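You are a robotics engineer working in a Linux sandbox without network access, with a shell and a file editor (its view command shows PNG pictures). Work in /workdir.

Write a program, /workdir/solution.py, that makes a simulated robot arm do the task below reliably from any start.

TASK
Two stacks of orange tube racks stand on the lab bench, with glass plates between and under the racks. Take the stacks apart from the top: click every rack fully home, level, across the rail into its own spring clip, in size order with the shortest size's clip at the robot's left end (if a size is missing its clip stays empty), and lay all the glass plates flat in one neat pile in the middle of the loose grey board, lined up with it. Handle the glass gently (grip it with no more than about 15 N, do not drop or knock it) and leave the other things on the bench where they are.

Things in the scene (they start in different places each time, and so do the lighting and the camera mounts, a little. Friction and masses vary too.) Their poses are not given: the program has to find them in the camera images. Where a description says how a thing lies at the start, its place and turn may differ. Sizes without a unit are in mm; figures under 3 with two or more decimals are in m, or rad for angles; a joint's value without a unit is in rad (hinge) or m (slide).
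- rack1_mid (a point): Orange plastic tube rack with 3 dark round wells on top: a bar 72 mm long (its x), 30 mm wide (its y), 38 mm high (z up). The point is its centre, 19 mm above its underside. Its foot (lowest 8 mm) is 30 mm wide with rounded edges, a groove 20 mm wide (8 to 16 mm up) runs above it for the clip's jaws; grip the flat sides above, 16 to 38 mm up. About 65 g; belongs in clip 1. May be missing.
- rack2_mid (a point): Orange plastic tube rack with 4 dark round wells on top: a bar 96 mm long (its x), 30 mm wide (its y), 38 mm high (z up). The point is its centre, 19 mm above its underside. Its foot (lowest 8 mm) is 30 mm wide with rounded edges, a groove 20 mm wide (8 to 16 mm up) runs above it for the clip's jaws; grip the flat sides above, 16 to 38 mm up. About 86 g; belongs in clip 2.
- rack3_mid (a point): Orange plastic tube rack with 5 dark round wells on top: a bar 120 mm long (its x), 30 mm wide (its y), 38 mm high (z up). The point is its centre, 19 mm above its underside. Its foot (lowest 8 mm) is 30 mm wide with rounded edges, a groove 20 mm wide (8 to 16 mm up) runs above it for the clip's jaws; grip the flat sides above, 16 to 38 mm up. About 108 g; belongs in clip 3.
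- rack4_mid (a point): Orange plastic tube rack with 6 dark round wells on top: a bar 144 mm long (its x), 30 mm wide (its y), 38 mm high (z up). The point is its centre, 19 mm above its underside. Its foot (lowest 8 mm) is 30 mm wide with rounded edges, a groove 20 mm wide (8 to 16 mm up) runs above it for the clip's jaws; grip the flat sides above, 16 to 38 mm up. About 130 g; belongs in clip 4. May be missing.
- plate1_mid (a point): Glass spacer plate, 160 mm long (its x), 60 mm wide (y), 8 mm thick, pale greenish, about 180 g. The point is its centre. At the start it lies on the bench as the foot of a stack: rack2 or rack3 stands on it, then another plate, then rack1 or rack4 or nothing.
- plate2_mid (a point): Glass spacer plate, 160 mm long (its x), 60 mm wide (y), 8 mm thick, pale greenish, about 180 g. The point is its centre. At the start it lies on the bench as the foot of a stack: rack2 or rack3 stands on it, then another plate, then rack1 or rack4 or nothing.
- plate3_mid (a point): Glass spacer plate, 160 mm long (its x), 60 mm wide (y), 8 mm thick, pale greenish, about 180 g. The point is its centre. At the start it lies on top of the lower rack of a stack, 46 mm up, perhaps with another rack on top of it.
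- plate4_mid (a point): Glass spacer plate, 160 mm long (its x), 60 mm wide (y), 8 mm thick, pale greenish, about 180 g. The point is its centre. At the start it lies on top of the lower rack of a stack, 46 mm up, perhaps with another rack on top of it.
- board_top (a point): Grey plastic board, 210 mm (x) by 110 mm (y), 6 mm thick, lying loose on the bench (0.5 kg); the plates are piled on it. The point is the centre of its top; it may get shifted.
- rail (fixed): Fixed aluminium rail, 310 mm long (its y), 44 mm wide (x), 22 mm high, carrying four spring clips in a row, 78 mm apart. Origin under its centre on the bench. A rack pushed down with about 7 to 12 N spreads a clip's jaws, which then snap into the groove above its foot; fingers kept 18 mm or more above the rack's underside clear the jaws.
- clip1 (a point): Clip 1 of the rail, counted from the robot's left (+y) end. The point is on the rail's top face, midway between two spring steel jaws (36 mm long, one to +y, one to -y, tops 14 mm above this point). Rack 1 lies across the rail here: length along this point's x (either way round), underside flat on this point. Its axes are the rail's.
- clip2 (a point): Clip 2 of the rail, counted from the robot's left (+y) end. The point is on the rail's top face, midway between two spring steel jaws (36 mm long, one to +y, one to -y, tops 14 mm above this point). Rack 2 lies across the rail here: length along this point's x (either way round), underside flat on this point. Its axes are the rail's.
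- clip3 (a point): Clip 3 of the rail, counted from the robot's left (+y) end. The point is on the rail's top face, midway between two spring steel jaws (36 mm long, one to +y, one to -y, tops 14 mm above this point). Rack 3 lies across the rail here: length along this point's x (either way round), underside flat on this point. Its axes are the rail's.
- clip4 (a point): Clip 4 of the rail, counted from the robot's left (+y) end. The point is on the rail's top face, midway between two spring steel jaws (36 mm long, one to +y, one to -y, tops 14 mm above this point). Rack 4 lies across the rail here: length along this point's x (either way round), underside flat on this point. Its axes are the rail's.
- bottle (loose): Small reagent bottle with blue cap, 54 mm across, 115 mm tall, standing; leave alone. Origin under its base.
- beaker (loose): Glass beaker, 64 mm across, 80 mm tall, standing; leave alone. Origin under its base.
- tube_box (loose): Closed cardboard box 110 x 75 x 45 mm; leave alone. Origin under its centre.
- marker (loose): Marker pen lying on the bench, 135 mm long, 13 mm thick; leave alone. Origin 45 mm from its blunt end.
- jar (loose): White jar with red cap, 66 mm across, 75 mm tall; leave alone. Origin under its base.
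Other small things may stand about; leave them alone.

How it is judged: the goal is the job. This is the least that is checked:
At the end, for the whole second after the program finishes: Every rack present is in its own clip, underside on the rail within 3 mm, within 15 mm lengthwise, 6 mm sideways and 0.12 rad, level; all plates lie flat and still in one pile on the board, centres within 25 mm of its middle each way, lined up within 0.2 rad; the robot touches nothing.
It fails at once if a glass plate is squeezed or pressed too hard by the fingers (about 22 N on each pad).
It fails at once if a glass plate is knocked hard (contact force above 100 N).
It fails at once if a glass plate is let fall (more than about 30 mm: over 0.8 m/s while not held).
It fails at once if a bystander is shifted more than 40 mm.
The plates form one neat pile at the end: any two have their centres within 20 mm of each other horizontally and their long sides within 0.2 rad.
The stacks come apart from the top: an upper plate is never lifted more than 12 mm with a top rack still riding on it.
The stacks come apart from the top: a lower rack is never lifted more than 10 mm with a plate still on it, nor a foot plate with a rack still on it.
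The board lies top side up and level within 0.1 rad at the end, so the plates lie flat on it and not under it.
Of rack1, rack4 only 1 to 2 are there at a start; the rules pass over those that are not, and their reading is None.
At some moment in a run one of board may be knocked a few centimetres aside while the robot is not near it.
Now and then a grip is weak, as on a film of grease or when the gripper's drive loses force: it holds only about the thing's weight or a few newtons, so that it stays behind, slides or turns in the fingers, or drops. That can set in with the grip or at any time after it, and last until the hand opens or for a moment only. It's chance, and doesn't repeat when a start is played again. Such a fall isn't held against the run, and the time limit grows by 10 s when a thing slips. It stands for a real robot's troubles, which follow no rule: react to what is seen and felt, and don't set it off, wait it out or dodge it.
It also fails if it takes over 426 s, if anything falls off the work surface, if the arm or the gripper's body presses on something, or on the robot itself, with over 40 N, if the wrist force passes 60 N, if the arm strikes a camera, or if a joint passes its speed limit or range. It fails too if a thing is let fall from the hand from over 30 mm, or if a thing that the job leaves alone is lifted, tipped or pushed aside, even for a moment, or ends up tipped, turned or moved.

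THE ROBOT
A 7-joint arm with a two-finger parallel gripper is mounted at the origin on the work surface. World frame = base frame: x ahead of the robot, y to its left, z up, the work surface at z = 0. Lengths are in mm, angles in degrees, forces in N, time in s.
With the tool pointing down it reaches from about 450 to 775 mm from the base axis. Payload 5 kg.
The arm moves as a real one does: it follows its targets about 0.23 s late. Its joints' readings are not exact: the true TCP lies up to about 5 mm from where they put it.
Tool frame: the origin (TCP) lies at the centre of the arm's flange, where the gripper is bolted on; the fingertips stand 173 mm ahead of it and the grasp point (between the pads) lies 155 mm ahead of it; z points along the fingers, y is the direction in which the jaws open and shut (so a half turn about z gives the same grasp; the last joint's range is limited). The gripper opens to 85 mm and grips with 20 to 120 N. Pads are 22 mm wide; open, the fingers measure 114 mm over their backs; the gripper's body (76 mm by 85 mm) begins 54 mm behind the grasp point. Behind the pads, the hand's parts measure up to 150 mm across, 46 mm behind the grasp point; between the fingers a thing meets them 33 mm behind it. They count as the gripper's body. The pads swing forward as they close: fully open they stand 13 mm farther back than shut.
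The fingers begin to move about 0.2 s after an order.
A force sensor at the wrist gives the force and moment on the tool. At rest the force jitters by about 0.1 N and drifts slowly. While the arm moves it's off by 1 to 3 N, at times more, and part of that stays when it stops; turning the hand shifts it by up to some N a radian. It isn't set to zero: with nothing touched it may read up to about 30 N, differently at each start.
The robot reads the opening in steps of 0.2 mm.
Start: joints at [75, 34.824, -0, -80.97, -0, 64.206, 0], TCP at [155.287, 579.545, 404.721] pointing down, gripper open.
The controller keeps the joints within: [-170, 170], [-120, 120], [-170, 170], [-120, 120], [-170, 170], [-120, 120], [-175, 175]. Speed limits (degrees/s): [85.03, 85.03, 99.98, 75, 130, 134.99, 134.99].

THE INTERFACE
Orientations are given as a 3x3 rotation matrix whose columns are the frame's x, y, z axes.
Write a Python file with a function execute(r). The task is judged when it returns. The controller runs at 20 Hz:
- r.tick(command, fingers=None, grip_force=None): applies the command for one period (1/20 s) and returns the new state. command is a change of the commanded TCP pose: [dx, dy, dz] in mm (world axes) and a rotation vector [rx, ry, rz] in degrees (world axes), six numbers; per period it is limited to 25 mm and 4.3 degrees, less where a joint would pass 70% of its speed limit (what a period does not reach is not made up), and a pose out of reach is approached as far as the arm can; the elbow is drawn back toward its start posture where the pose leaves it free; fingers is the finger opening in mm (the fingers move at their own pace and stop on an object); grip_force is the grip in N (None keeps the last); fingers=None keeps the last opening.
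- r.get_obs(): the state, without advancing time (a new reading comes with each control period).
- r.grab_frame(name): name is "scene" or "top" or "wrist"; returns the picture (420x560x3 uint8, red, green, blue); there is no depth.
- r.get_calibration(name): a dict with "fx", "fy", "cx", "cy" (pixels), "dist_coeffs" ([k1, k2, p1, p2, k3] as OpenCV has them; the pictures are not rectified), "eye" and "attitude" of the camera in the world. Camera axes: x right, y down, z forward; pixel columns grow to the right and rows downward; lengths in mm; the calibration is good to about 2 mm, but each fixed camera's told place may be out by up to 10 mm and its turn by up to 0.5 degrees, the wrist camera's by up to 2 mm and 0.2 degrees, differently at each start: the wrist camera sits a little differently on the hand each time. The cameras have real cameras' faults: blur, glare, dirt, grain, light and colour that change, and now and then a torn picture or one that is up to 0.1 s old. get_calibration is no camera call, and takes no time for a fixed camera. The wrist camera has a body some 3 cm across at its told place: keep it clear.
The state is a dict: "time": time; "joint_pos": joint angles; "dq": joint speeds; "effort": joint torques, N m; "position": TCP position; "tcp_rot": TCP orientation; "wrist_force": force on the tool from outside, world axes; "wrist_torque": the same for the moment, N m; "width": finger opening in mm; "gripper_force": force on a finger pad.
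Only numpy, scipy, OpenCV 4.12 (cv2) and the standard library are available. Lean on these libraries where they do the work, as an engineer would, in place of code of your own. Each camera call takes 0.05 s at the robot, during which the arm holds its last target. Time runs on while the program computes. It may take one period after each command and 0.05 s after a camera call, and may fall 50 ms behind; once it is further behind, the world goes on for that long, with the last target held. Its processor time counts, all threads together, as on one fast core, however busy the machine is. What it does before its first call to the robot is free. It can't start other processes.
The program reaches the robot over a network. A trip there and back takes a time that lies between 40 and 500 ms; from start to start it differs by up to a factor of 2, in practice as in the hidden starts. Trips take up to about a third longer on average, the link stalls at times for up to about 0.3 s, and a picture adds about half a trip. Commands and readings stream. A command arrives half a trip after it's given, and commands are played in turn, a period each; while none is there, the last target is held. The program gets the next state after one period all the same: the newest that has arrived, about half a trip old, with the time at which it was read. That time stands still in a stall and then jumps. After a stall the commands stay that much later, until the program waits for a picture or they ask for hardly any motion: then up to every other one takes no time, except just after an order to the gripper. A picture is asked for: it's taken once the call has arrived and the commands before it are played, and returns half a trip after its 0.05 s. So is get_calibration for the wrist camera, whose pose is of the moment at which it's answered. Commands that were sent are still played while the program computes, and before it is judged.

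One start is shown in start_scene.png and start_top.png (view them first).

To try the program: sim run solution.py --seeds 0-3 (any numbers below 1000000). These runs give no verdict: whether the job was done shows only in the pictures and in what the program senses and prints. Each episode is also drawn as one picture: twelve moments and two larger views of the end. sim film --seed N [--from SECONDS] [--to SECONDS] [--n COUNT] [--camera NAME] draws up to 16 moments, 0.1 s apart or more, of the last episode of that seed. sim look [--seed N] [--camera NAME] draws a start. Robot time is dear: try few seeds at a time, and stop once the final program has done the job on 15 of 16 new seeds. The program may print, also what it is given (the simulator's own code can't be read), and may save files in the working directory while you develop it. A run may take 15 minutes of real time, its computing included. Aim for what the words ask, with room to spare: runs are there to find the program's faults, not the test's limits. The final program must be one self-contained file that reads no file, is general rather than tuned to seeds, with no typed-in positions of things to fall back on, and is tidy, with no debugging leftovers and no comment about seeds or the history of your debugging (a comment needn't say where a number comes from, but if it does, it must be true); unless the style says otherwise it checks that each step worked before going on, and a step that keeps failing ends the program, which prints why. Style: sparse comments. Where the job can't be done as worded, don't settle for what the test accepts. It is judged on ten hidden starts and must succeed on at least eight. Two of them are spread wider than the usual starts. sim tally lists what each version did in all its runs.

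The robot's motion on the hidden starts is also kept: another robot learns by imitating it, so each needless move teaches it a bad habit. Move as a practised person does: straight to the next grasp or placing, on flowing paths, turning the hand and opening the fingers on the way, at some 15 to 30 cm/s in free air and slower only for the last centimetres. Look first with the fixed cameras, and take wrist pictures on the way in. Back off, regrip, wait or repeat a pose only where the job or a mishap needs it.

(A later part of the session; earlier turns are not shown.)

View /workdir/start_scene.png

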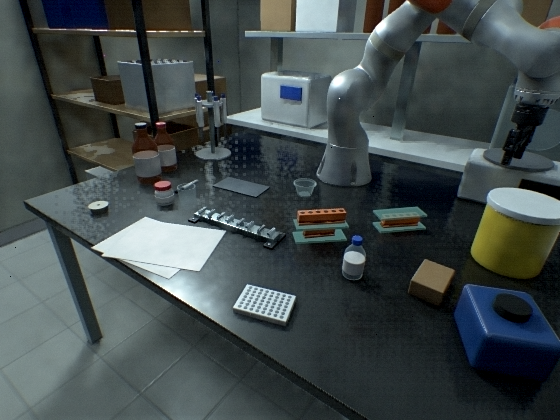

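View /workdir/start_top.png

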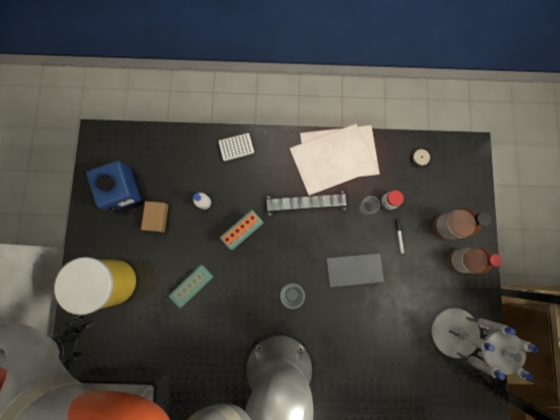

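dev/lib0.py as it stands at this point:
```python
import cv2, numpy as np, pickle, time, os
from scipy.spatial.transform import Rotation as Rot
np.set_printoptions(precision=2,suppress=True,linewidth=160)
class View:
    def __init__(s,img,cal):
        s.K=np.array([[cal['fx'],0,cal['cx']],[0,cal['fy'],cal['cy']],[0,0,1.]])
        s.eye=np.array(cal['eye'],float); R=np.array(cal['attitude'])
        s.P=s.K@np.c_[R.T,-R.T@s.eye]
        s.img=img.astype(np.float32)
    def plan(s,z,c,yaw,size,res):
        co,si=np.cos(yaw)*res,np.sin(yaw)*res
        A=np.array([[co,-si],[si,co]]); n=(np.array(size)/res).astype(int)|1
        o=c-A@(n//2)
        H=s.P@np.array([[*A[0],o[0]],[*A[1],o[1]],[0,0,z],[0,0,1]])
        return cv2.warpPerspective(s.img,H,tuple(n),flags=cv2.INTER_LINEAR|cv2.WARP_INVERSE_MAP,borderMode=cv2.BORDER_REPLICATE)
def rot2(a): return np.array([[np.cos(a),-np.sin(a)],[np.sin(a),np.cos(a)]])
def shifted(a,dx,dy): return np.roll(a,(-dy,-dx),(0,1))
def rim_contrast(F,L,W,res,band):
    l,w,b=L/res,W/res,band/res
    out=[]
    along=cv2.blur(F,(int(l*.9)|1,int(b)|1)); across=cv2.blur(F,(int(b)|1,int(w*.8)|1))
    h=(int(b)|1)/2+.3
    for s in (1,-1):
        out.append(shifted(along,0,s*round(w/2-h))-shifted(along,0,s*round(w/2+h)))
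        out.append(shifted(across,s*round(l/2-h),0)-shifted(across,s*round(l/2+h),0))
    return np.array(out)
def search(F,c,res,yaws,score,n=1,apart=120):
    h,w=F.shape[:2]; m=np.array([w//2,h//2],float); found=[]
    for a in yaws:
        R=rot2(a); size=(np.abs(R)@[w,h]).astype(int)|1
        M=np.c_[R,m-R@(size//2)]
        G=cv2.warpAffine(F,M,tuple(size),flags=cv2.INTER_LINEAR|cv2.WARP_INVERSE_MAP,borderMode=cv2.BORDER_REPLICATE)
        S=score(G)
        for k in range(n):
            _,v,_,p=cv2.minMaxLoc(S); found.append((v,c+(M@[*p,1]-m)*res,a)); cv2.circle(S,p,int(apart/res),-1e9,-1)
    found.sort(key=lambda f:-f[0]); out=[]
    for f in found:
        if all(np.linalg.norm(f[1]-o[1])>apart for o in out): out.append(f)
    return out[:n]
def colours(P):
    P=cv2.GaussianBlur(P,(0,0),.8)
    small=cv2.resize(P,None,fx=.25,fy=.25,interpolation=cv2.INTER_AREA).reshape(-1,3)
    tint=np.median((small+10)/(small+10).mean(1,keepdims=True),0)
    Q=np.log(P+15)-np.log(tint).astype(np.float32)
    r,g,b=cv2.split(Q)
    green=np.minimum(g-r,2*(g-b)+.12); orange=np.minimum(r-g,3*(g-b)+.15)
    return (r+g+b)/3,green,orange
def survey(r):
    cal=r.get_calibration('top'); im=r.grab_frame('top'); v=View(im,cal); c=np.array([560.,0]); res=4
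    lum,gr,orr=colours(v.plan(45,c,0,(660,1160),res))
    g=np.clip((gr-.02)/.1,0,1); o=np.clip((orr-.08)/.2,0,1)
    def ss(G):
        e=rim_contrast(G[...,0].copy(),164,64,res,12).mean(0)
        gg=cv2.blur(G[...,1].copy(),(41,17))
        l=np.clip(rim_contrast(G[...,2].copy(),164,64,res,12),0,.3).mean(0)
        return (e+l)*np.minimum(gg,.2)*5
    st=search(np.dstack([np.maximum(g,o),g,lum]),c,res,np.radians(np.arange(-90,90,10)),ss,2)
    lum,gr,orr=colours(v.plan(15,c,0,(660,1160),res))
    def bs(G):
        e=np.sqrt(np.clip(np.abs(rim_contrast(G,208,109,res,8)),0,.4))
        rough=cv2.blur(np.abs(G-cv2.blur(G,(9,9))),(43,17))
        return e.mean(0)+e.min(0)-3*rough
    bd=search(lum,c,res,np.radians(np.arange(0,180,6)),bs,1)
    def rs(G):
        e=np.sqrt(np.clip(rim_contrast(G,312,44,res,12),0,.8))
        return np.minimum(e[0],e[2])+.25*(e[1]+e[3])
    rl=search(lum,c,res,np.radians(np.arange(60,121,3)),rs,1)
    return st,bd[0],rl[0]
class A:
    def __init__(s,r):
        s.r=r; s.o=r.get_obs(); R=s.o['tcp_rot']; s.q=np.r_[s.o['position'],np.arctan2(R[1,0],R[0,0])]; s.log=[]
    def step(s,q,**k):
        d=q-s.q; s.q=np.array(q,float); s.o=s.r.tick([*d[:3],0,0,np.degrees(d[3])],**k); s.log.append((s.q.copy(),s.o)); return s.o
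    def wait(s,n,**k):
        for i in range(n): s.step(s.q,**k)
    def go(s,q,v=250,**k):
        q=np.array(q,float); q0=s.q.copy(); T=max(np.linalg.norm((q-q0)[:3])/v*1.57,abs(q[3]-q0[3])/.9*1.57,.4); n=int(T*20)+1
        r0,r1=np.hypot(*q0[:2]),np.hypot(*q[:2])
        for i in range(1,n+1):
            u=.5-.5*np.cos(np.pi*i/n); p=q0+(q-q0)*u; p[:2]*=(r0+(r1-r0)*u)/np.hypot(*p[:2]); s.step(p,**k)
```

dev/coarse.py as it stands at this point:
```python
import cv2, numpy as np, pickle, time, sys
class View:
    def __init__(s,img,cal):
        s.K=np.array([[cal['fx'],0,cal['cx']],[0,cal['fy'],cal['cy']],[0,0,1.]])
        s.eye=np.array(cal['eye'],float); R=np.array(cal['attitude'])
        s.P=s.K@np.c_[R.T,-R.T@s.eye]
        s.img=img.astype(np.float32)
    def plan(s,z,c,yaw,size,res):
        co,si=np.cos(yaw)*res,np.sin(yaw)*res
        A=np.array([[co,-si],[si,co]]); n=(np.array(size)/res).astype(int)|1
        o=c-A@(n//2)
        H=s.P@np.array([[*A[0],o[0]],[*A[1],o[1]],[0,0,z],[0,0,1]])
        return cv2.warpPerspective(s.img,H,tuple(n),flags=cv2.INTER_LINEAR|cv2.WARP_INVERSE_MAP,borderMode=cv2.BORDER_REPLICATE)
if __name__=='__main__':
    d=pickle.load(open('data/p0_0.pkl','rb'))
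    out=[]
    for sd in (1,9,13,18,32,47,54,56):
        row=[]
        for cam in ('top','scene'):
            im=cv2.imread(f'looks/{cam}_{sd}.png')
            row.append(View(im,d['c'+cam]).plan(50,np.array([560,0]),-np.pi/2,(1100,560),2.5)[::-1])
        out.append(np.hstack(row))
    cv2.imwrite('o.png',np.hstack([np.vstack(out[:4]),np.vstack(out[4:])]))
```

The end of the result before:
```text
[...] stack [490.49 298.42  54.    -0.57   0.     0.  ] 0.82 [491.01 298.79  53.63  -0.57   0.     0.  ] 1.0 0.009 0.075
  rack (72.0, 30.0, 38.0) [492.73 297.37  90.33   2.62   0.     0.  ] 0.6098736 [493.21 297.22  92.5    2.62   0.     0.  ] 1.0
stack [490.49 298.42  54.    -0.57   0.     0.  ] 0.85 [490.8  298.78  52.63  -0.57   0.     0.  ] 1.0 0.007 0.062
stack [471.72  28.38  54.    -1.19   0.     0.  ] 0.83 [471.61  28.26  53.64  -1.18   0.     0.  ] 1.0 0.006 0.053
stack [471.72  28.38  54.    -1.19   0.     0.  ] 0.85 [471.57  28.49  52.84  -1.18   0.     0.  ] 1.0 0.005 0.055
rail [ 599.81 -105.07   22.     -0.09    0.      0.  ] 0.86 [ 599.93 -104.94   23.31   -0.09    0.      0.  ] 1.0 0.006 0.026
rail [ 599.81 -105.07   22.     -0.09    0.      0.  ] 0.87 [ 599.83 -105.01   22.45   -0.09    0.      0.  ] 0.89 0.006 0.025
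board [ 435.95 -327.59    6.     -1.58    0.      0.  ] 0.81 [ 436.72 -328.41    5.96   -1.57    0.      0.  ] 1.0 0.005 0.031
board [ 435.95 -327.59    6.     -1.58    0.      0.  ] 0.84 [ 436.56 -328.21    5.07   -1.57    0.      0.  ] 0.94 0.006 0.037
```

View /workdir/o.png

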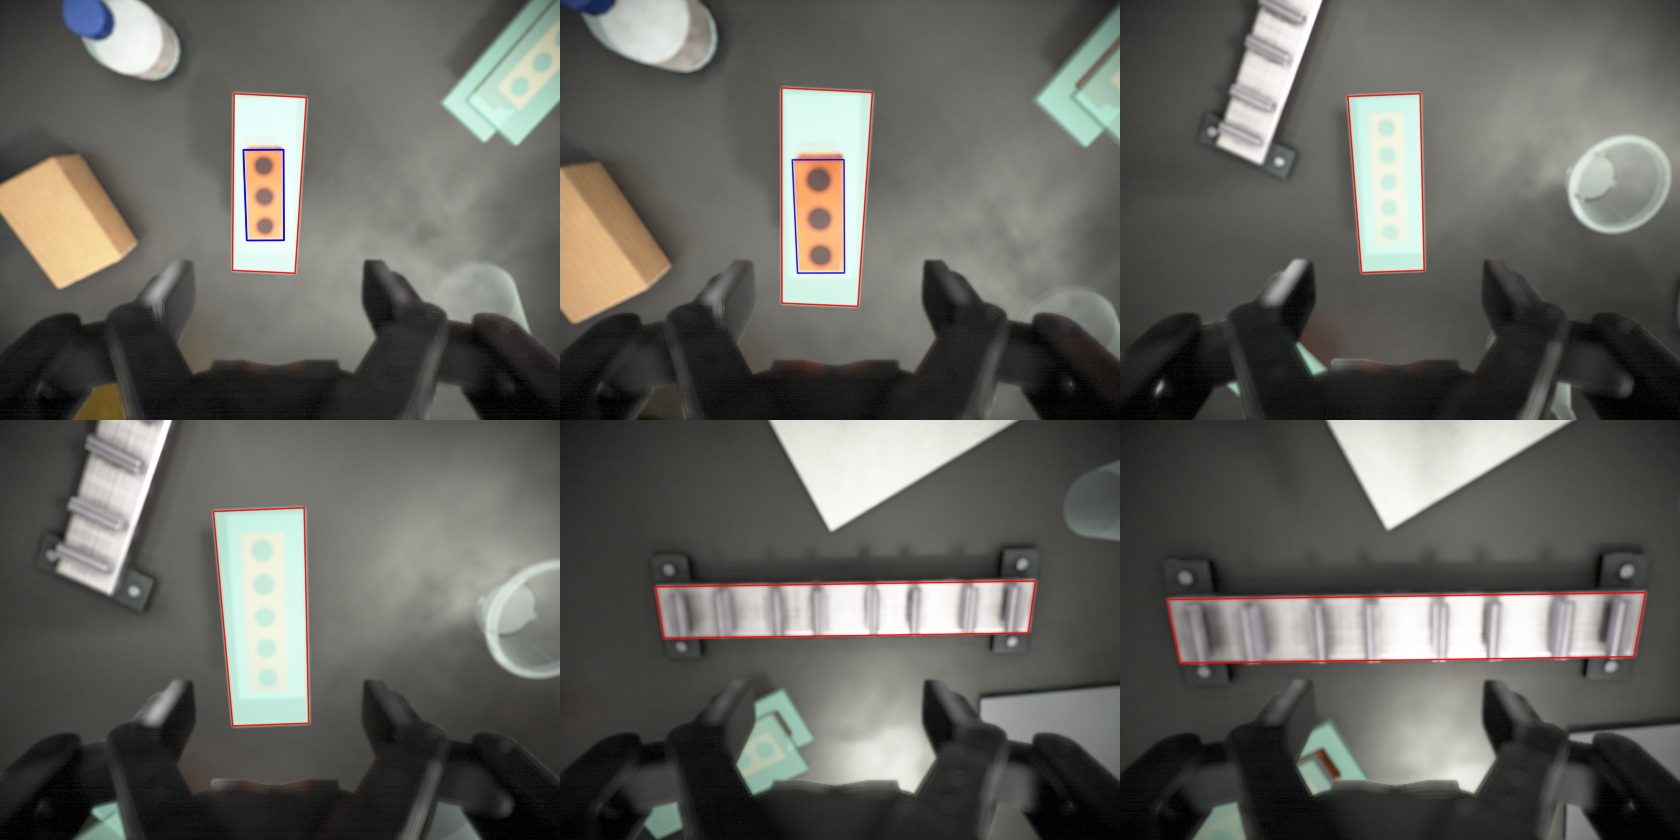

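```bash
cd /workdir; (cat src/a_vision.py; sed 's/class View/class View0/; s/v=View(im,cal)/v=View0(im,cal)/; s/shifted/shifted0/g' dev/lib0.py; cat <<'E'
def execute(r):
    a=A(r); st,bd,rl=survey(r); D=[]; name='data/p2_%d.pkl'%int(abs(st[0][1][0]*7+st[0][1][1]))
    def shot(tag):
        a.wait(12); im=r.grab_frame('wrist'); c=r.get_calibration('wrist'); o=r.get_obs(); D.append((tag,im,c,o,a.q.copy()))
        pickle.dump((D,a.log),open(name,'wb')); return View(im,c)
    a.go([*a.q[:2],440,a.q[3]],fingers=85); print(name,r.get_calibration('wrist')['fx'])
    yaw=nearest_half_turn(bd[2],np.arctan2(bd[1][1],bd[1][0]))
    for z in (400,330,265):
        a.go([*bd[1],z,yaw]); v=shot('board'); b=fit_slab(v,find_outline(v,Box.level(BOARD,bd[1],6,yaw),35,.2),(5,5,8,.1,0,0)); print('board',z,b.pose,b.score)
    a.go([*b.xy,173,yaw]); a.wait(25,grip_force=20); f0=a.o['wrist_force']; shot('low')
    for i in range(90):
        o=a.step(a.q,fingers=85-i*.5)
        if o['wrist_force'][2]-f0[2]>2: break
    w=o['width']; print('touch',w,o['wrist_force']-f0,'level',173-(173-57.24+np.sqrt(57.5**2-(w/2-5.5)**2)))
    a.wait(8,fingers=85); a.go([*b.xy,330,yaw])
    for s in st:
        a.go([*s[1],320,s[2]]); v=shot('stack'); rk=find_racks(v,s[1],92,60); print([(k.size,k.pose,k.score) for k in rk])
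        p=fit_slab(v,find_outline(v,Box.level(PLATE,s[1],54,s[2]),35,.5),(5,5,5,.1,0,0)); print(p)
        if not [k for k in rk if k.top>75]:
            zz=p.top-4+168+2
            a.go([*p.xy,zz+25,p.yaw]); a.go([*p.xy,zz,p.yaw],v=60); a.wait(10,fingers=66); a.wait(10); f0=a.o['wrist_force']
            for w in (62,61,60,59.5,59,58.5,58,57,56):
                a.wait(22,fingers=w); print(w,round(a.o['width'],2),round(a.o['gripper_force'],2),a.o['wrist_force']-f0)
                if a.o['gripper_force']>11: break
            a.go(a.q+[0,0,60,0]); shot('held'); print('lifted',a.o['width'],a.o['gripper_force'],a.o['wrist_force']-f0,a.o['wrist_torque'])
            a.go(a.q-[0,0,60,0],v=60); a.wait(20); f0=a.o['wrist_force']
            for k in range(4):
                a.go(a.q-[0,0,.5,0]); a.wait(14); print('push',k,a.o['width'],round(a.o['gripper_force'],2),a.o['wrist_force']-f0)
            a.wait(20,fingers=80); a.go(a.q+[0,0,100,0])
E
) > dev/p2.py; sim run dev/p2.py --seeds 13; sim run dev/p2.py --seeds 56;  sim run dev/p2.py --seeds 47
```

```text
seed 13: ran (51.13 s, 0.42 s of it while the program computed)
  peaks (forces smoothed over 0.04 s; joint_speed as a share of its limit): {'wrist_N': 41.27, 'joint_speed': 0.33}
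  printed:
    data/p2_2800.pkl 338.4325
    board 400 [434.26 137.19   9.18   1.77   0.     0.  ] 1.0
    board 330 [433.92 136.88   9.5    1.77   0.     0.  ] 1.0
    board 265 [433.64 136.48   9.89   1.77   0.     0.  ] 1.0
    touch 70.37 [1.93 0.38 4.47] level 7.9951954517027275
    [((72.0, 30.0, 38.0), array([ 420.99, -239.74,   95.11,    1.55,    0.  ,    0.  ]), np.float32(0.47267166))]
    Box(size=(160.0, 60.0, 8.0), pose=array([ 421.3 , -208.99,   55.09,   -1.61,    0.  ,    0.  ]), score=0.9078947368421053)
    []
    Box(size=(160.0, 60.0, 8.0), pose=array([417.57, 414.66,  56.  ,   1.21,   0.  ,   0.  ]), score=0.9605263157894737)
    62 62.0 0.0 [-0.08 -0.13  0.07]
    61 61.07 0.18 [-0.47  0.16  0.43]
    60 59.98 0.1 [0.13 0.08 0.06]
    59.5 59.67 6.5 [-0.48 -0.72  2.85]
    59 59.21 13.04 [-0.88 -1.26  5.53]
    lifted 59.21 12.837541848421097 [-0.6   0.18 -1.32] [-0.09  0.03 -0.19]
    push 0 59.21 14.74 [-2.05 -2.25 11.55]
    push 1 59.21 15.89 [-4.33 -4.89 24.02]
    push 2 59.21 17.18 [-4.45 -3.97 28.54]
    push 3 59.21 18.5 [-5.16 -3.74 33.5 ]
seed 13 drawn, picture: /workdir/pics/film_5_13.png
1 run
seed 56: ran (43.83 s, 0.42 s of it while the program computed)
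  peaks (forces smoothed over 0.04 s; joint_speed as a share of its limit): {'wrist_N': 40.88, 'joint_speed': 0.32}
  printed:
    data/p2_4426.pkl 338.4325
    board 400 [420.79 353.33   6.52   1.63   0.     0.  ] 1.0
    board 330 [420.57 353.03   6.52   1.63   0.     0.  ] 1.0
    board 265 [420.48 352.84   6.57   1.63   0.     0.  ] 0.9583333333333334
    touch 71.765 [ 1.27 -0.44  2.2 ] level 8.422444820024026
    []
    Box(size=(160.0, 60.0, 8.0), pose=array([ 651.13, -113.41,   55.53,    1.05,    0.  ,    0.  ]), score=0.9473684210526315)
    62 62.0 0.0 [-0.07  0.08 -0.04]
    61 61.07 0.17 [-0.38  0.22  0.23]
    60 59.98 0.18 [-0.06  0.08  0.01]
    59.5 59.67 7.44 [-0.94  0.02  2.19]
    59 59.21 14.87 [-1.65  0.    4.51]
    lifted 59.21 14.820097535848618 [-0.64  0.18 -1.06] [ 0.13 -0.08 -0.1 ]
    push 0 59.21 16.18 [-2.37  0.23  9.89]
    push 1 59.21 17.03 [-4.46  0.34 19.59]
    push 2 59.21 17.96 [-6.82  0.72 28.47]
    push 3 59.21 19.1 [-6.66  1.25 32.25]
    [((72.0, 30.0, 38.0), array([ 401.97, -315.49,   90.33,   -2.62,    0.  ,    0.  ]), np.float32(0.58246356))]
    Box(size=(160.0, 60.0, 8.0), pose=array([ 405.37, -311.65,   54.22,    0.59,    0.  ,    0.  ]), score=0.9868421052631579)
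seed 56 drawn, picture: /workdir/pics/film_6_56.png
1 run
seed 47: ran (47.6 s, 0.42 s of it while the program computed)
  peaks (forces smoothed over 0.04 s; joint_speed as a share of its limit): {'wrist_N': 46.43, 'joint_speed': 0.48}
  printed:
    data/p2_4824.pkl 338.4325
    board 400 [ 411.03 -213.82    4.24   -1.39    0.      0.  ] 1.0
    board 330 [ 410.97 -213.88    5.4    -1.39    0.      0.  ] 1.0
    board 265 [ 410.73 -213.9     5.62   -1.39    0.      0.  ] 1.0
    touch 70.37 [1.74 1.23 3.06] level 7.9951954517027275
    [((72.0, 30.0, 38.0), array([668.89,  99.34,  95.3 ,   3.09,   0.  ,   0.  ]), np.float32(0.44437408))]
    Box(size=(160.0, 60.0, 8.0), pose=array([670.6 , 102.15,  53.59,  -0.29,   0.  ,   0.  ]), score=0.9736842105263158)
    []
    Box(size=(160.0, 60.0, 8.0), pose=array([382.73, 208.53,  53.75,  -0.03,   0.  ,   0.  ]), score=0.9868421052631579)
    62 62.0 0.0 [-0.23  0.14 -0.04]
    61 61.07 0.0 [-0.12  0.24 -0.05]
    60 59.98 0.17 [-0.16 -0.11  0.31]
    59.5 59.67 8.15 [-0.89 -0.31  4.73]
    59 59.37 16.29 [-1.72 -0.78  9.09]
    lifted 59.21 16.26026540994644 [-0.17  0.37 -1.11] [ 0.    0.2  -0.11]
    push 0 59.365 19.2 [-3.69 -1.82 21.26]
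    push 1 59.365 20.47 [-2.97 -2.5  26.51]
    push 2 59.365 21.6 [-1.95 -3.27 29.1 ]
    push 3 59.365 22.69 [-1.44 -3.68 31.61]
seed 47 drawn, picture: /workdir/pics/film_7_47.png
1 run
```

```bash
cd /workdir; cat > src/b_survey.py <<'E'


def rim_contrast(image, size, res, band):
    """Inside minus outside along each side of a rectangle centred on each pixel: two long sides, two ends."""
    l, w, b = size[0] / res, size[1] / res, odd(band / res)
    sides = []
    for strip, (dx, dy), half in ((cv2.blur(image, (odd(0.9 * l), b)), (0, 1), w / 2), (cv2.blur(image, (b, odd(0.8 * w))), (1, 0), l / 2)):
        for sign in (1, -1):
            inside, outside = sign * (half - b / 2 - 0.3), sign * (half + b / 2 + 0.3)
            sides.append(shifted(strip, dx * inside, dy * inside) - shifted(strip, dx * outside, dy * outside))
    return np.array(sides)


def glass_score(view):
    def score(plan, res):
        colour, green, bright = cv2.split(plan)
        rim = rim_contrast(colour, (164, 64), res, 12) + np.clip(rim_contrast(bright, (164, 64), res, 12), 0, 0.3)
        return rim.mean(0) * np.minimum(5 * cv2.blur(green, (odd(160 / res), odd(64 / res))), 1)
    return np.dstack([np.maximum(view.green, view.orange), view.green, view.bright]), score


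def board_score(view):
    def score(plan, res):
        rim = np.sqrt(np.clip(np.abs(rim_contrast(plan, BOARD, res, 8)), 0, 0.4))
        rough = cv2.blur(np.abs(plan - cv2.blur(plan, (9, 9))), (odd(170 / res), odd(70 / res)))
        return rim.mean(0) + rim.min(0) - 3 * rough
    return view.bright, score


def rail_score(view):
    def score(plan, res):
        rim = np.sqrt(np.clip(rim_contrast(plan, RAIL[1::-1], res, 12), 0, 0.8))
        return rim[:2].min(0) + 0.25 * rim[2:].sum(0)
    return view.bright, score


def scan(view, scorer, size, top, centre, span, yaws, count, res=4.0):
    """The best separate places for a box within the arm's reach and a window (x, y span) around centre."""
    image, score = scorer(view)
    found = []
    for yaw in yaws:
        extent = np.abs(turn(yaw)) @ span + [max(size) + 40, min(size[:2]) + 40]
        plan, to_world = view.plan(image, top, centre, yaw, extent, res)
        scores = score(plan, res)
        rows, cols = np.nonzero(scores == cv2.dilate(scores, np.ones((15, 15))))
        values, places = scores[rows, cols], np.c_[cols, rows, np.ones(len(rows))] @ to_world.T
        radius = np.linalg.norm(places, axis=1)
        values[(np.abs(places - centre) > np.divide(span, 2)).any(1) | (radius < 340) | (radius > 820)] = -1
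        found += [Box.level(size, places[i], top, yaw, float(values[i])) for i in np.argsort(-values)[:count] if values[i] > 0]
    best = []
    for box in sorted(found, key=lambda b: -b.score):
        if len(best) < count and all(np.linalg.norm(box.xy - other.xy) > 90 for other in best):
            best.append(box)
    return best


BENCH_CENTRE, BENCH_SPAN = np.array([530.0, 0.0]), np.array([580.0, 1200.0])


def half_turn(step):
    return np.radians(np.arange(0, 180, step))


def survey(top, scene):
    """Rough poses of the two stacks, the board and the rail; the scene camera ranks what the top camera proposes."""
    stacks = scan(top, glass_score, PLATE, 48, BENCH_CENTRE, BENCH_SPAN, half_turn(12), 4)
    for stack in stacks:
        stack.score += 0.5 * min(scene.mean_on(scene.green, stack) + 0.5 * scene.mean_on(scene.orange, stack), 3 * scene.mean_on(scene.green, stack))
    stacks = sorted(stacks, key=lambda b: -b.score)[:2]
    rails = scan(top, rail_score, RAIL, RAIL[2], BENCH_CENTRE, BENCH_SPAN, np.radians(np.arange(62, 119, 4)), 1)
    boards = scan(top, board_score, BOARD, BOARD[2], BENCH_CENTRE, BENCH_SPAN, half_turn(7.5), 3)
    boards = [b for b in boards if all(np.linalg.norm(b.xy - other.xy) > 70 for other in stacks + rails)]
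    for board in boards:
        second = scan(scene, board_score, BOARD, BOARD[2], board.xy, (80, 80), board.yaw + np.radians([-4, 0, 4]), 1)
        board.score += 0.6 * sum(b.score for b in second)
    if len(stacks) < 2 or stacks[1].score < 0.4 or not boards or not rails:
        return None
    rail = Box.level(RAIL, rails[0].xy, RAIL[2], rails[0].yaw - np.pi / 2)
    board = max(boards, key=lambda b: b.score)
    stacks = [find_outline(top, replace(s, pose=s.pose + [0, 0, 6, 0, 0, 0]), 10, 0.15, 2.5) for s in stacks]
    return stacks, find_outline(top, board, 10, 0.08, 2.5), find_outline(top, rail, 10, 0.04, 2.5)
E
mkdir -p looks; for s in $(seq 61 120); do for c in top scene; do p=$(sim look --seed $s --camera $c | awk '{print $2}'); mv $p looks/${c}_$s.png; done; done
cat > dev/t2.py <<'E'
import sys,pickle,time
exec(open('src/a_vision.py').read()+open('src/b_survey.py').read())
np.set_printoptions(precision=2,suppress=True,linewidth=160)
d=pickle.load(open('data/p0_0.pkl','rb')); outs=[]
def gap(a,b):
    A,B=a.corners()[:4,:2].astype(np.float32),b.corners()[:4,:2].astype(np.float32)
    return min([-cv2.pointPolygonTest(B,tuple(map(float,p)),True) for p in A]+[-cv2.pointPolygonTest(A,tuple(map(float,p)),True) for p in B])
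for sd in range(1,121):
    t=time.time()
    v,sc=[View(cv2.imread(f'looks/{c}_{sd}.png')[...,::-1],d['c'+c]) for c in ('top','scene')]
    res=survey(v,sc); dt=time.time()-t
    I=np.ascontiguousarray(v.rgb[...,::-1]).astype(np.uint8)
    if res is None: print(sd,'NONE')
    else:
        st,bd,rl=res
        racks=[Box.level(rack_size(3+i),rl.world([0,(1.5-i)*78,0])[:2],60,rl.yaw) for i in range(4)]
        g=min(gap(s,k) for s in st for k in racks); h=min(gap(replace(s,size=(30,114,1)),k) for s in st for k in racks); gb=min(gap(replace(bd,size=PLATE),k) for k in racks); hb=min(gap(replace(bd,size=(30,100,1)),k) for k in racks)
        if min(g,h,gb,hb)<25: print(sd,'%.2f'%dt,np.round([g,h,gb,hb]))
        for b,c in zip(st+[bd,rl],[(0,0,255)]*2+[(0,255,0),(255,0,255)]): cv2.polylines(I,[np.round(v.project(b.corners()[:4])).astype(np.int32)],True,c)
    I=I[145:300,140:420].copy(); cv2.putText(I,str(sd),(2,14),0,.5,(0,255,255)); outs.append(I)
outs=outs[60:]+[outs[i-1] for i in (12,18,19,32,54,56,55,59,9,13)]
cv2.imwrite('o.png',np.vstack([np.hstack(outs[i:i+7]) for i in range(0,70,7)]))
E
python dev/t2.py
```

View /workdir/o.png

```text
1 0.33 [ 15.  17. 172. 198.]
2 0.29 [ 23.  37. 228. 253.]
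5 0.31 [ 68. 132.  37.  17.]
7 0.34 [  1.  65. 271. 268.]
16 0.30 [  4.  55. 215. 279.]
18 0.33 [ 20.  63.  79. 138.]
19 0.31 [  5.  41. 282. 340.]
21 0.33 [ 16.  55. 289. 326.]
24 0.35 [104. 151.  39.  19.]
25 0.31 [ 41.  18. 127. 172.]
26 0.32 [ 15.  64. 111. 128.]
27 0.34 [20. 26. 68. 63.]
28 0.31 [  7.  42. 284. 332.]
29 0.32 [ 16.  30. 144. 206.]
30 0.33 [ 35.   8. 118. 181.]
33 0.34 [  5. -11. 224. 232.]
40 0.36 [ 35.  17. 146. 129.]
47 0.34 [57. 45. 25.  5.]
49 0.34 [29.  5. 46. 27.]
51 0.32 [ -2.  15. 243. 289.]
52 0.31 [ 13.  38. 132. 195.]
56 0.33 [ 21.  16.  76. 132.]
61 0.31 [ 37. 102.  23.  15.]
62 0.33 [-15. -12.  95. 148.]
67 0.30 [ 5.  8. 64. 44.]
71 0.32 [16. 69. 79. 65.]
75 0.32 [  4.   5. 151. 181.]
79 0.34 [ 72. 137.  23.  27.]
80 0.31 [ 13.  64. 193. 258.]
81 0.31 [ 17.  40. 132. 132.]
86 0.30 [103.  81.  21.   1.]
88 0.32 [ 17.  21. 197. 192.]
93 0.33 [ 17.  12. 310. 369.]
95 0.31 [  1.  -1. 179. 244.]
99 0.31 [17. 34. 77. 64.]
102 0.34 [ 20.  20. 100. 127.]
106 0.31 [ 18.  33. 200. 252.]
117 0.29 [ 84. 114.  33.  17.]
```

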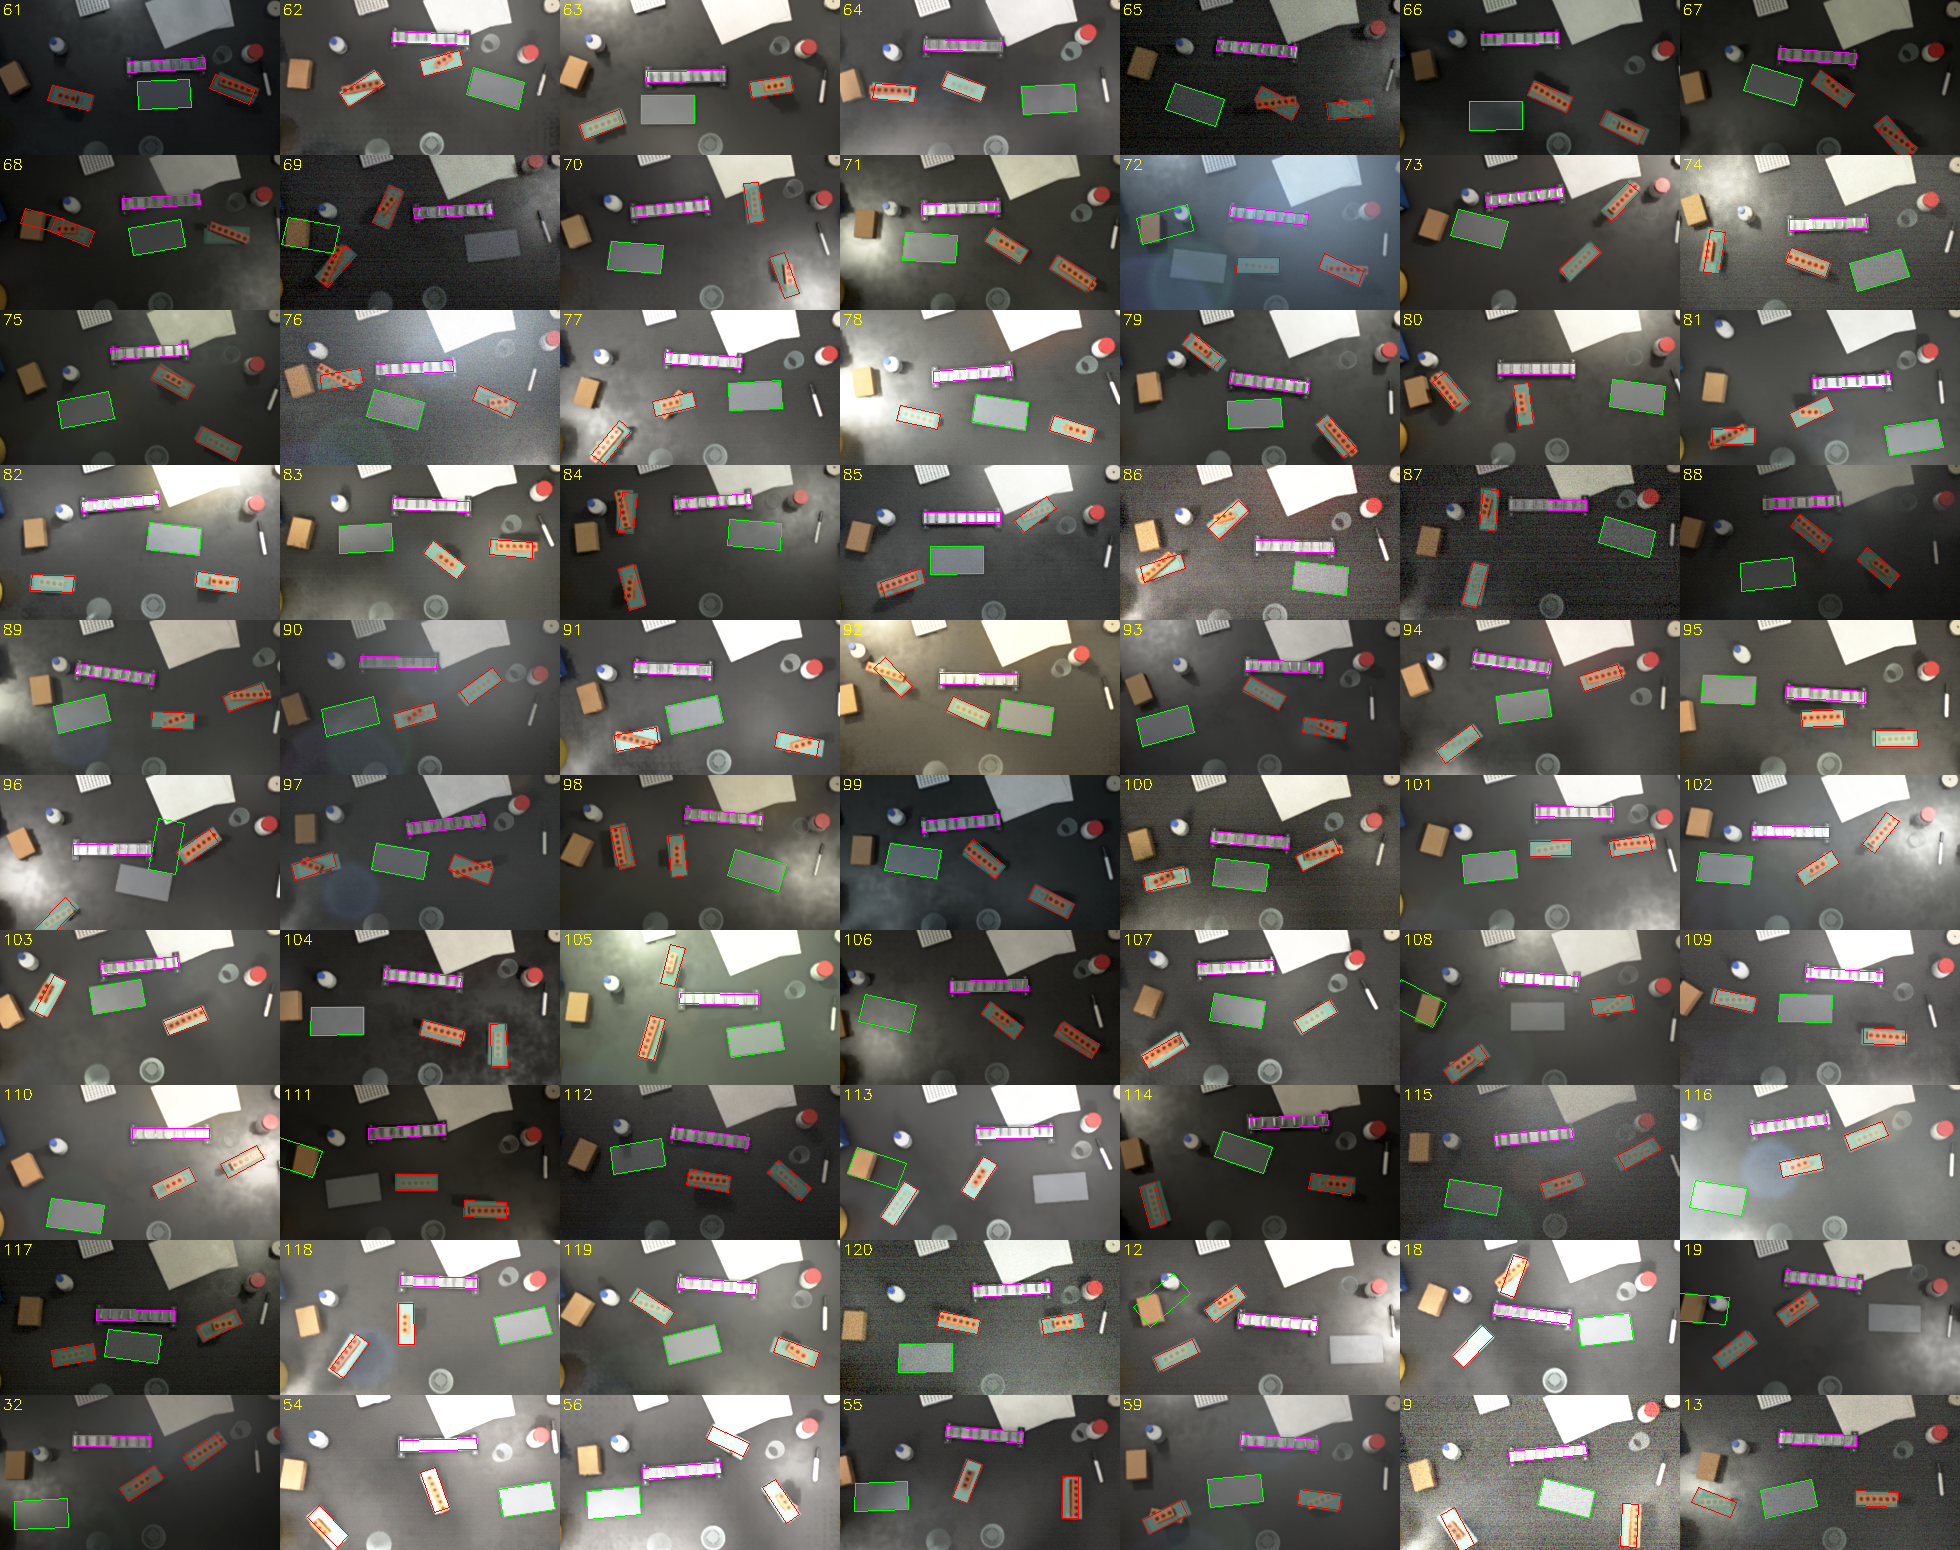

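```bash
cd /workdir; python - <<'E'
s=open('src/b_survey.py').read()
i=s.index('def survey(')
s=s[:i]+'''def board_likeness(view, guess, reach):
    """The board fitted near the guess, scored by a sharp outline around a plain, colourless inside."""
    board = find_outline(view, guess, reach, 0.09, 3.0)
    inside = view.plan(view.log, board.top, board.xy, board.yaw, (190, 90), 4.0)[0]
    inside = cv2.blur(inside, (3, 3))
    patchy = np.abs(inside - cv2.blur(inside, (15, 15))).mean()
    coloured = view.mean_on(view.green, board) + view.mean_on(view.orange, board)
    return replace(board, score=board.score - 5 * patchy - 0.5 * coloured)


def find_board(top, scene, centre, span, others):
    boards = scan(top, board_score, BOARD, BOARD[2], centre, span, half_turn(7.5), 6)
    boards = [board_likeness(top, b, 12) for b in boards if all(np.linalg.norm(b.xy - o.xy) > 70 for o in others)]
    boards = sorted(boards, key=lambda b: -b.score)[:2]
    return max(boards, key=lambda b: b.score + 0.5 * board_likeness(scene, b, 35).score, default=None)


def survey(top, scene):
    """Rough poses of the two stacks, the board and the rail; the scene camera helps rank what the top camera proposes."""
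    stacks = scan(top, glass_score, PLATE, 48, BENCH_CENTRE, BENCH_SPAN, half_turn(12), 4)
    for stack in stacks:
        stack.score += 0.5 * min(scene.mean_on(scene.green, stack), 0.4)
    stacks.sort(key=lambda b: -b.score)
    stacks = stacks[:1] + [s for s in stacks[1:] if np.linalg.norm(s.xy - stacks[0].xy) > 140][:1]
    rails = scan(top, rail_score, RAIL, RAIL[2], BENCH_CENTRE, BENCH_SPAN, np.radians(np.arange(62, 119, 4)), 1)
    board = find_board(top, scene, BENCH_CENTRE, BENCH_SPAN, stacks + rails)
    if len(stacks) < 2 or stacks[1].score < 0.35 or board is None or not rails:
        return None
    rail = find_outline(top, Box.level(RAIL, rails[0].xy, RAIL[2], rails[0].yaw - np.pi / 2), 10, 0.04, 2.5)
    return [find_outline(top, Box.level(PLATE, s.xy, 54, s.yaw), 10, 0.15, 2.5) for s in stacks], board, rail
'''
open('src/b_survey.py','w').write(s)
t=open('dev/t2.py').read()
t=t.replace("        if min(g,h,gb,hb)<25: print(sd,'%.2f'%dt,np.round([g,h,gb,hb]))","""        bs=scan(v, board_score, BOARD, 6, BENCH_CENTRE, BENCH_SPAN, half_turn(7.5), 6); bs=sorted([board_likeness(v,b,12).score for b in bs if all(np.linalg.norm(b.xy - o.xy) > 70 for o in st+[rl])])[::-1]+[-1]
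        ss=[b.score for b in scan(v, glass_score, PLATE, 48, BENCH_CENTRE, BENCH_SPAN, half_turn(12), 4)]
        if bs[0]-bs[1]<.25 or ss[1]-ss[2]<.2 or bd.score<bs[0]-.01: print(sd,'%.2f'%dt,np.round(bs,2),round(bd.score,2),np.round(ss,2))""")
open('dev/t2.py','w').write(t)
E
python dev/t2.py
```

View /workdir/o.png

```text
Traceback (most recent call last):
  File "/workdir/dev/t2.py", line 20, in <module>
    if bs[0]-bs[1]<.25 or ss[1]-ss[2]<.2 or bd.score<bs[0]-.01: print(sd,'%.2f'%dt,np.round(bs,2),round(bd.score,2),np.round(ss,2))
                                ~~^^^
IndexError: list index out of range
```

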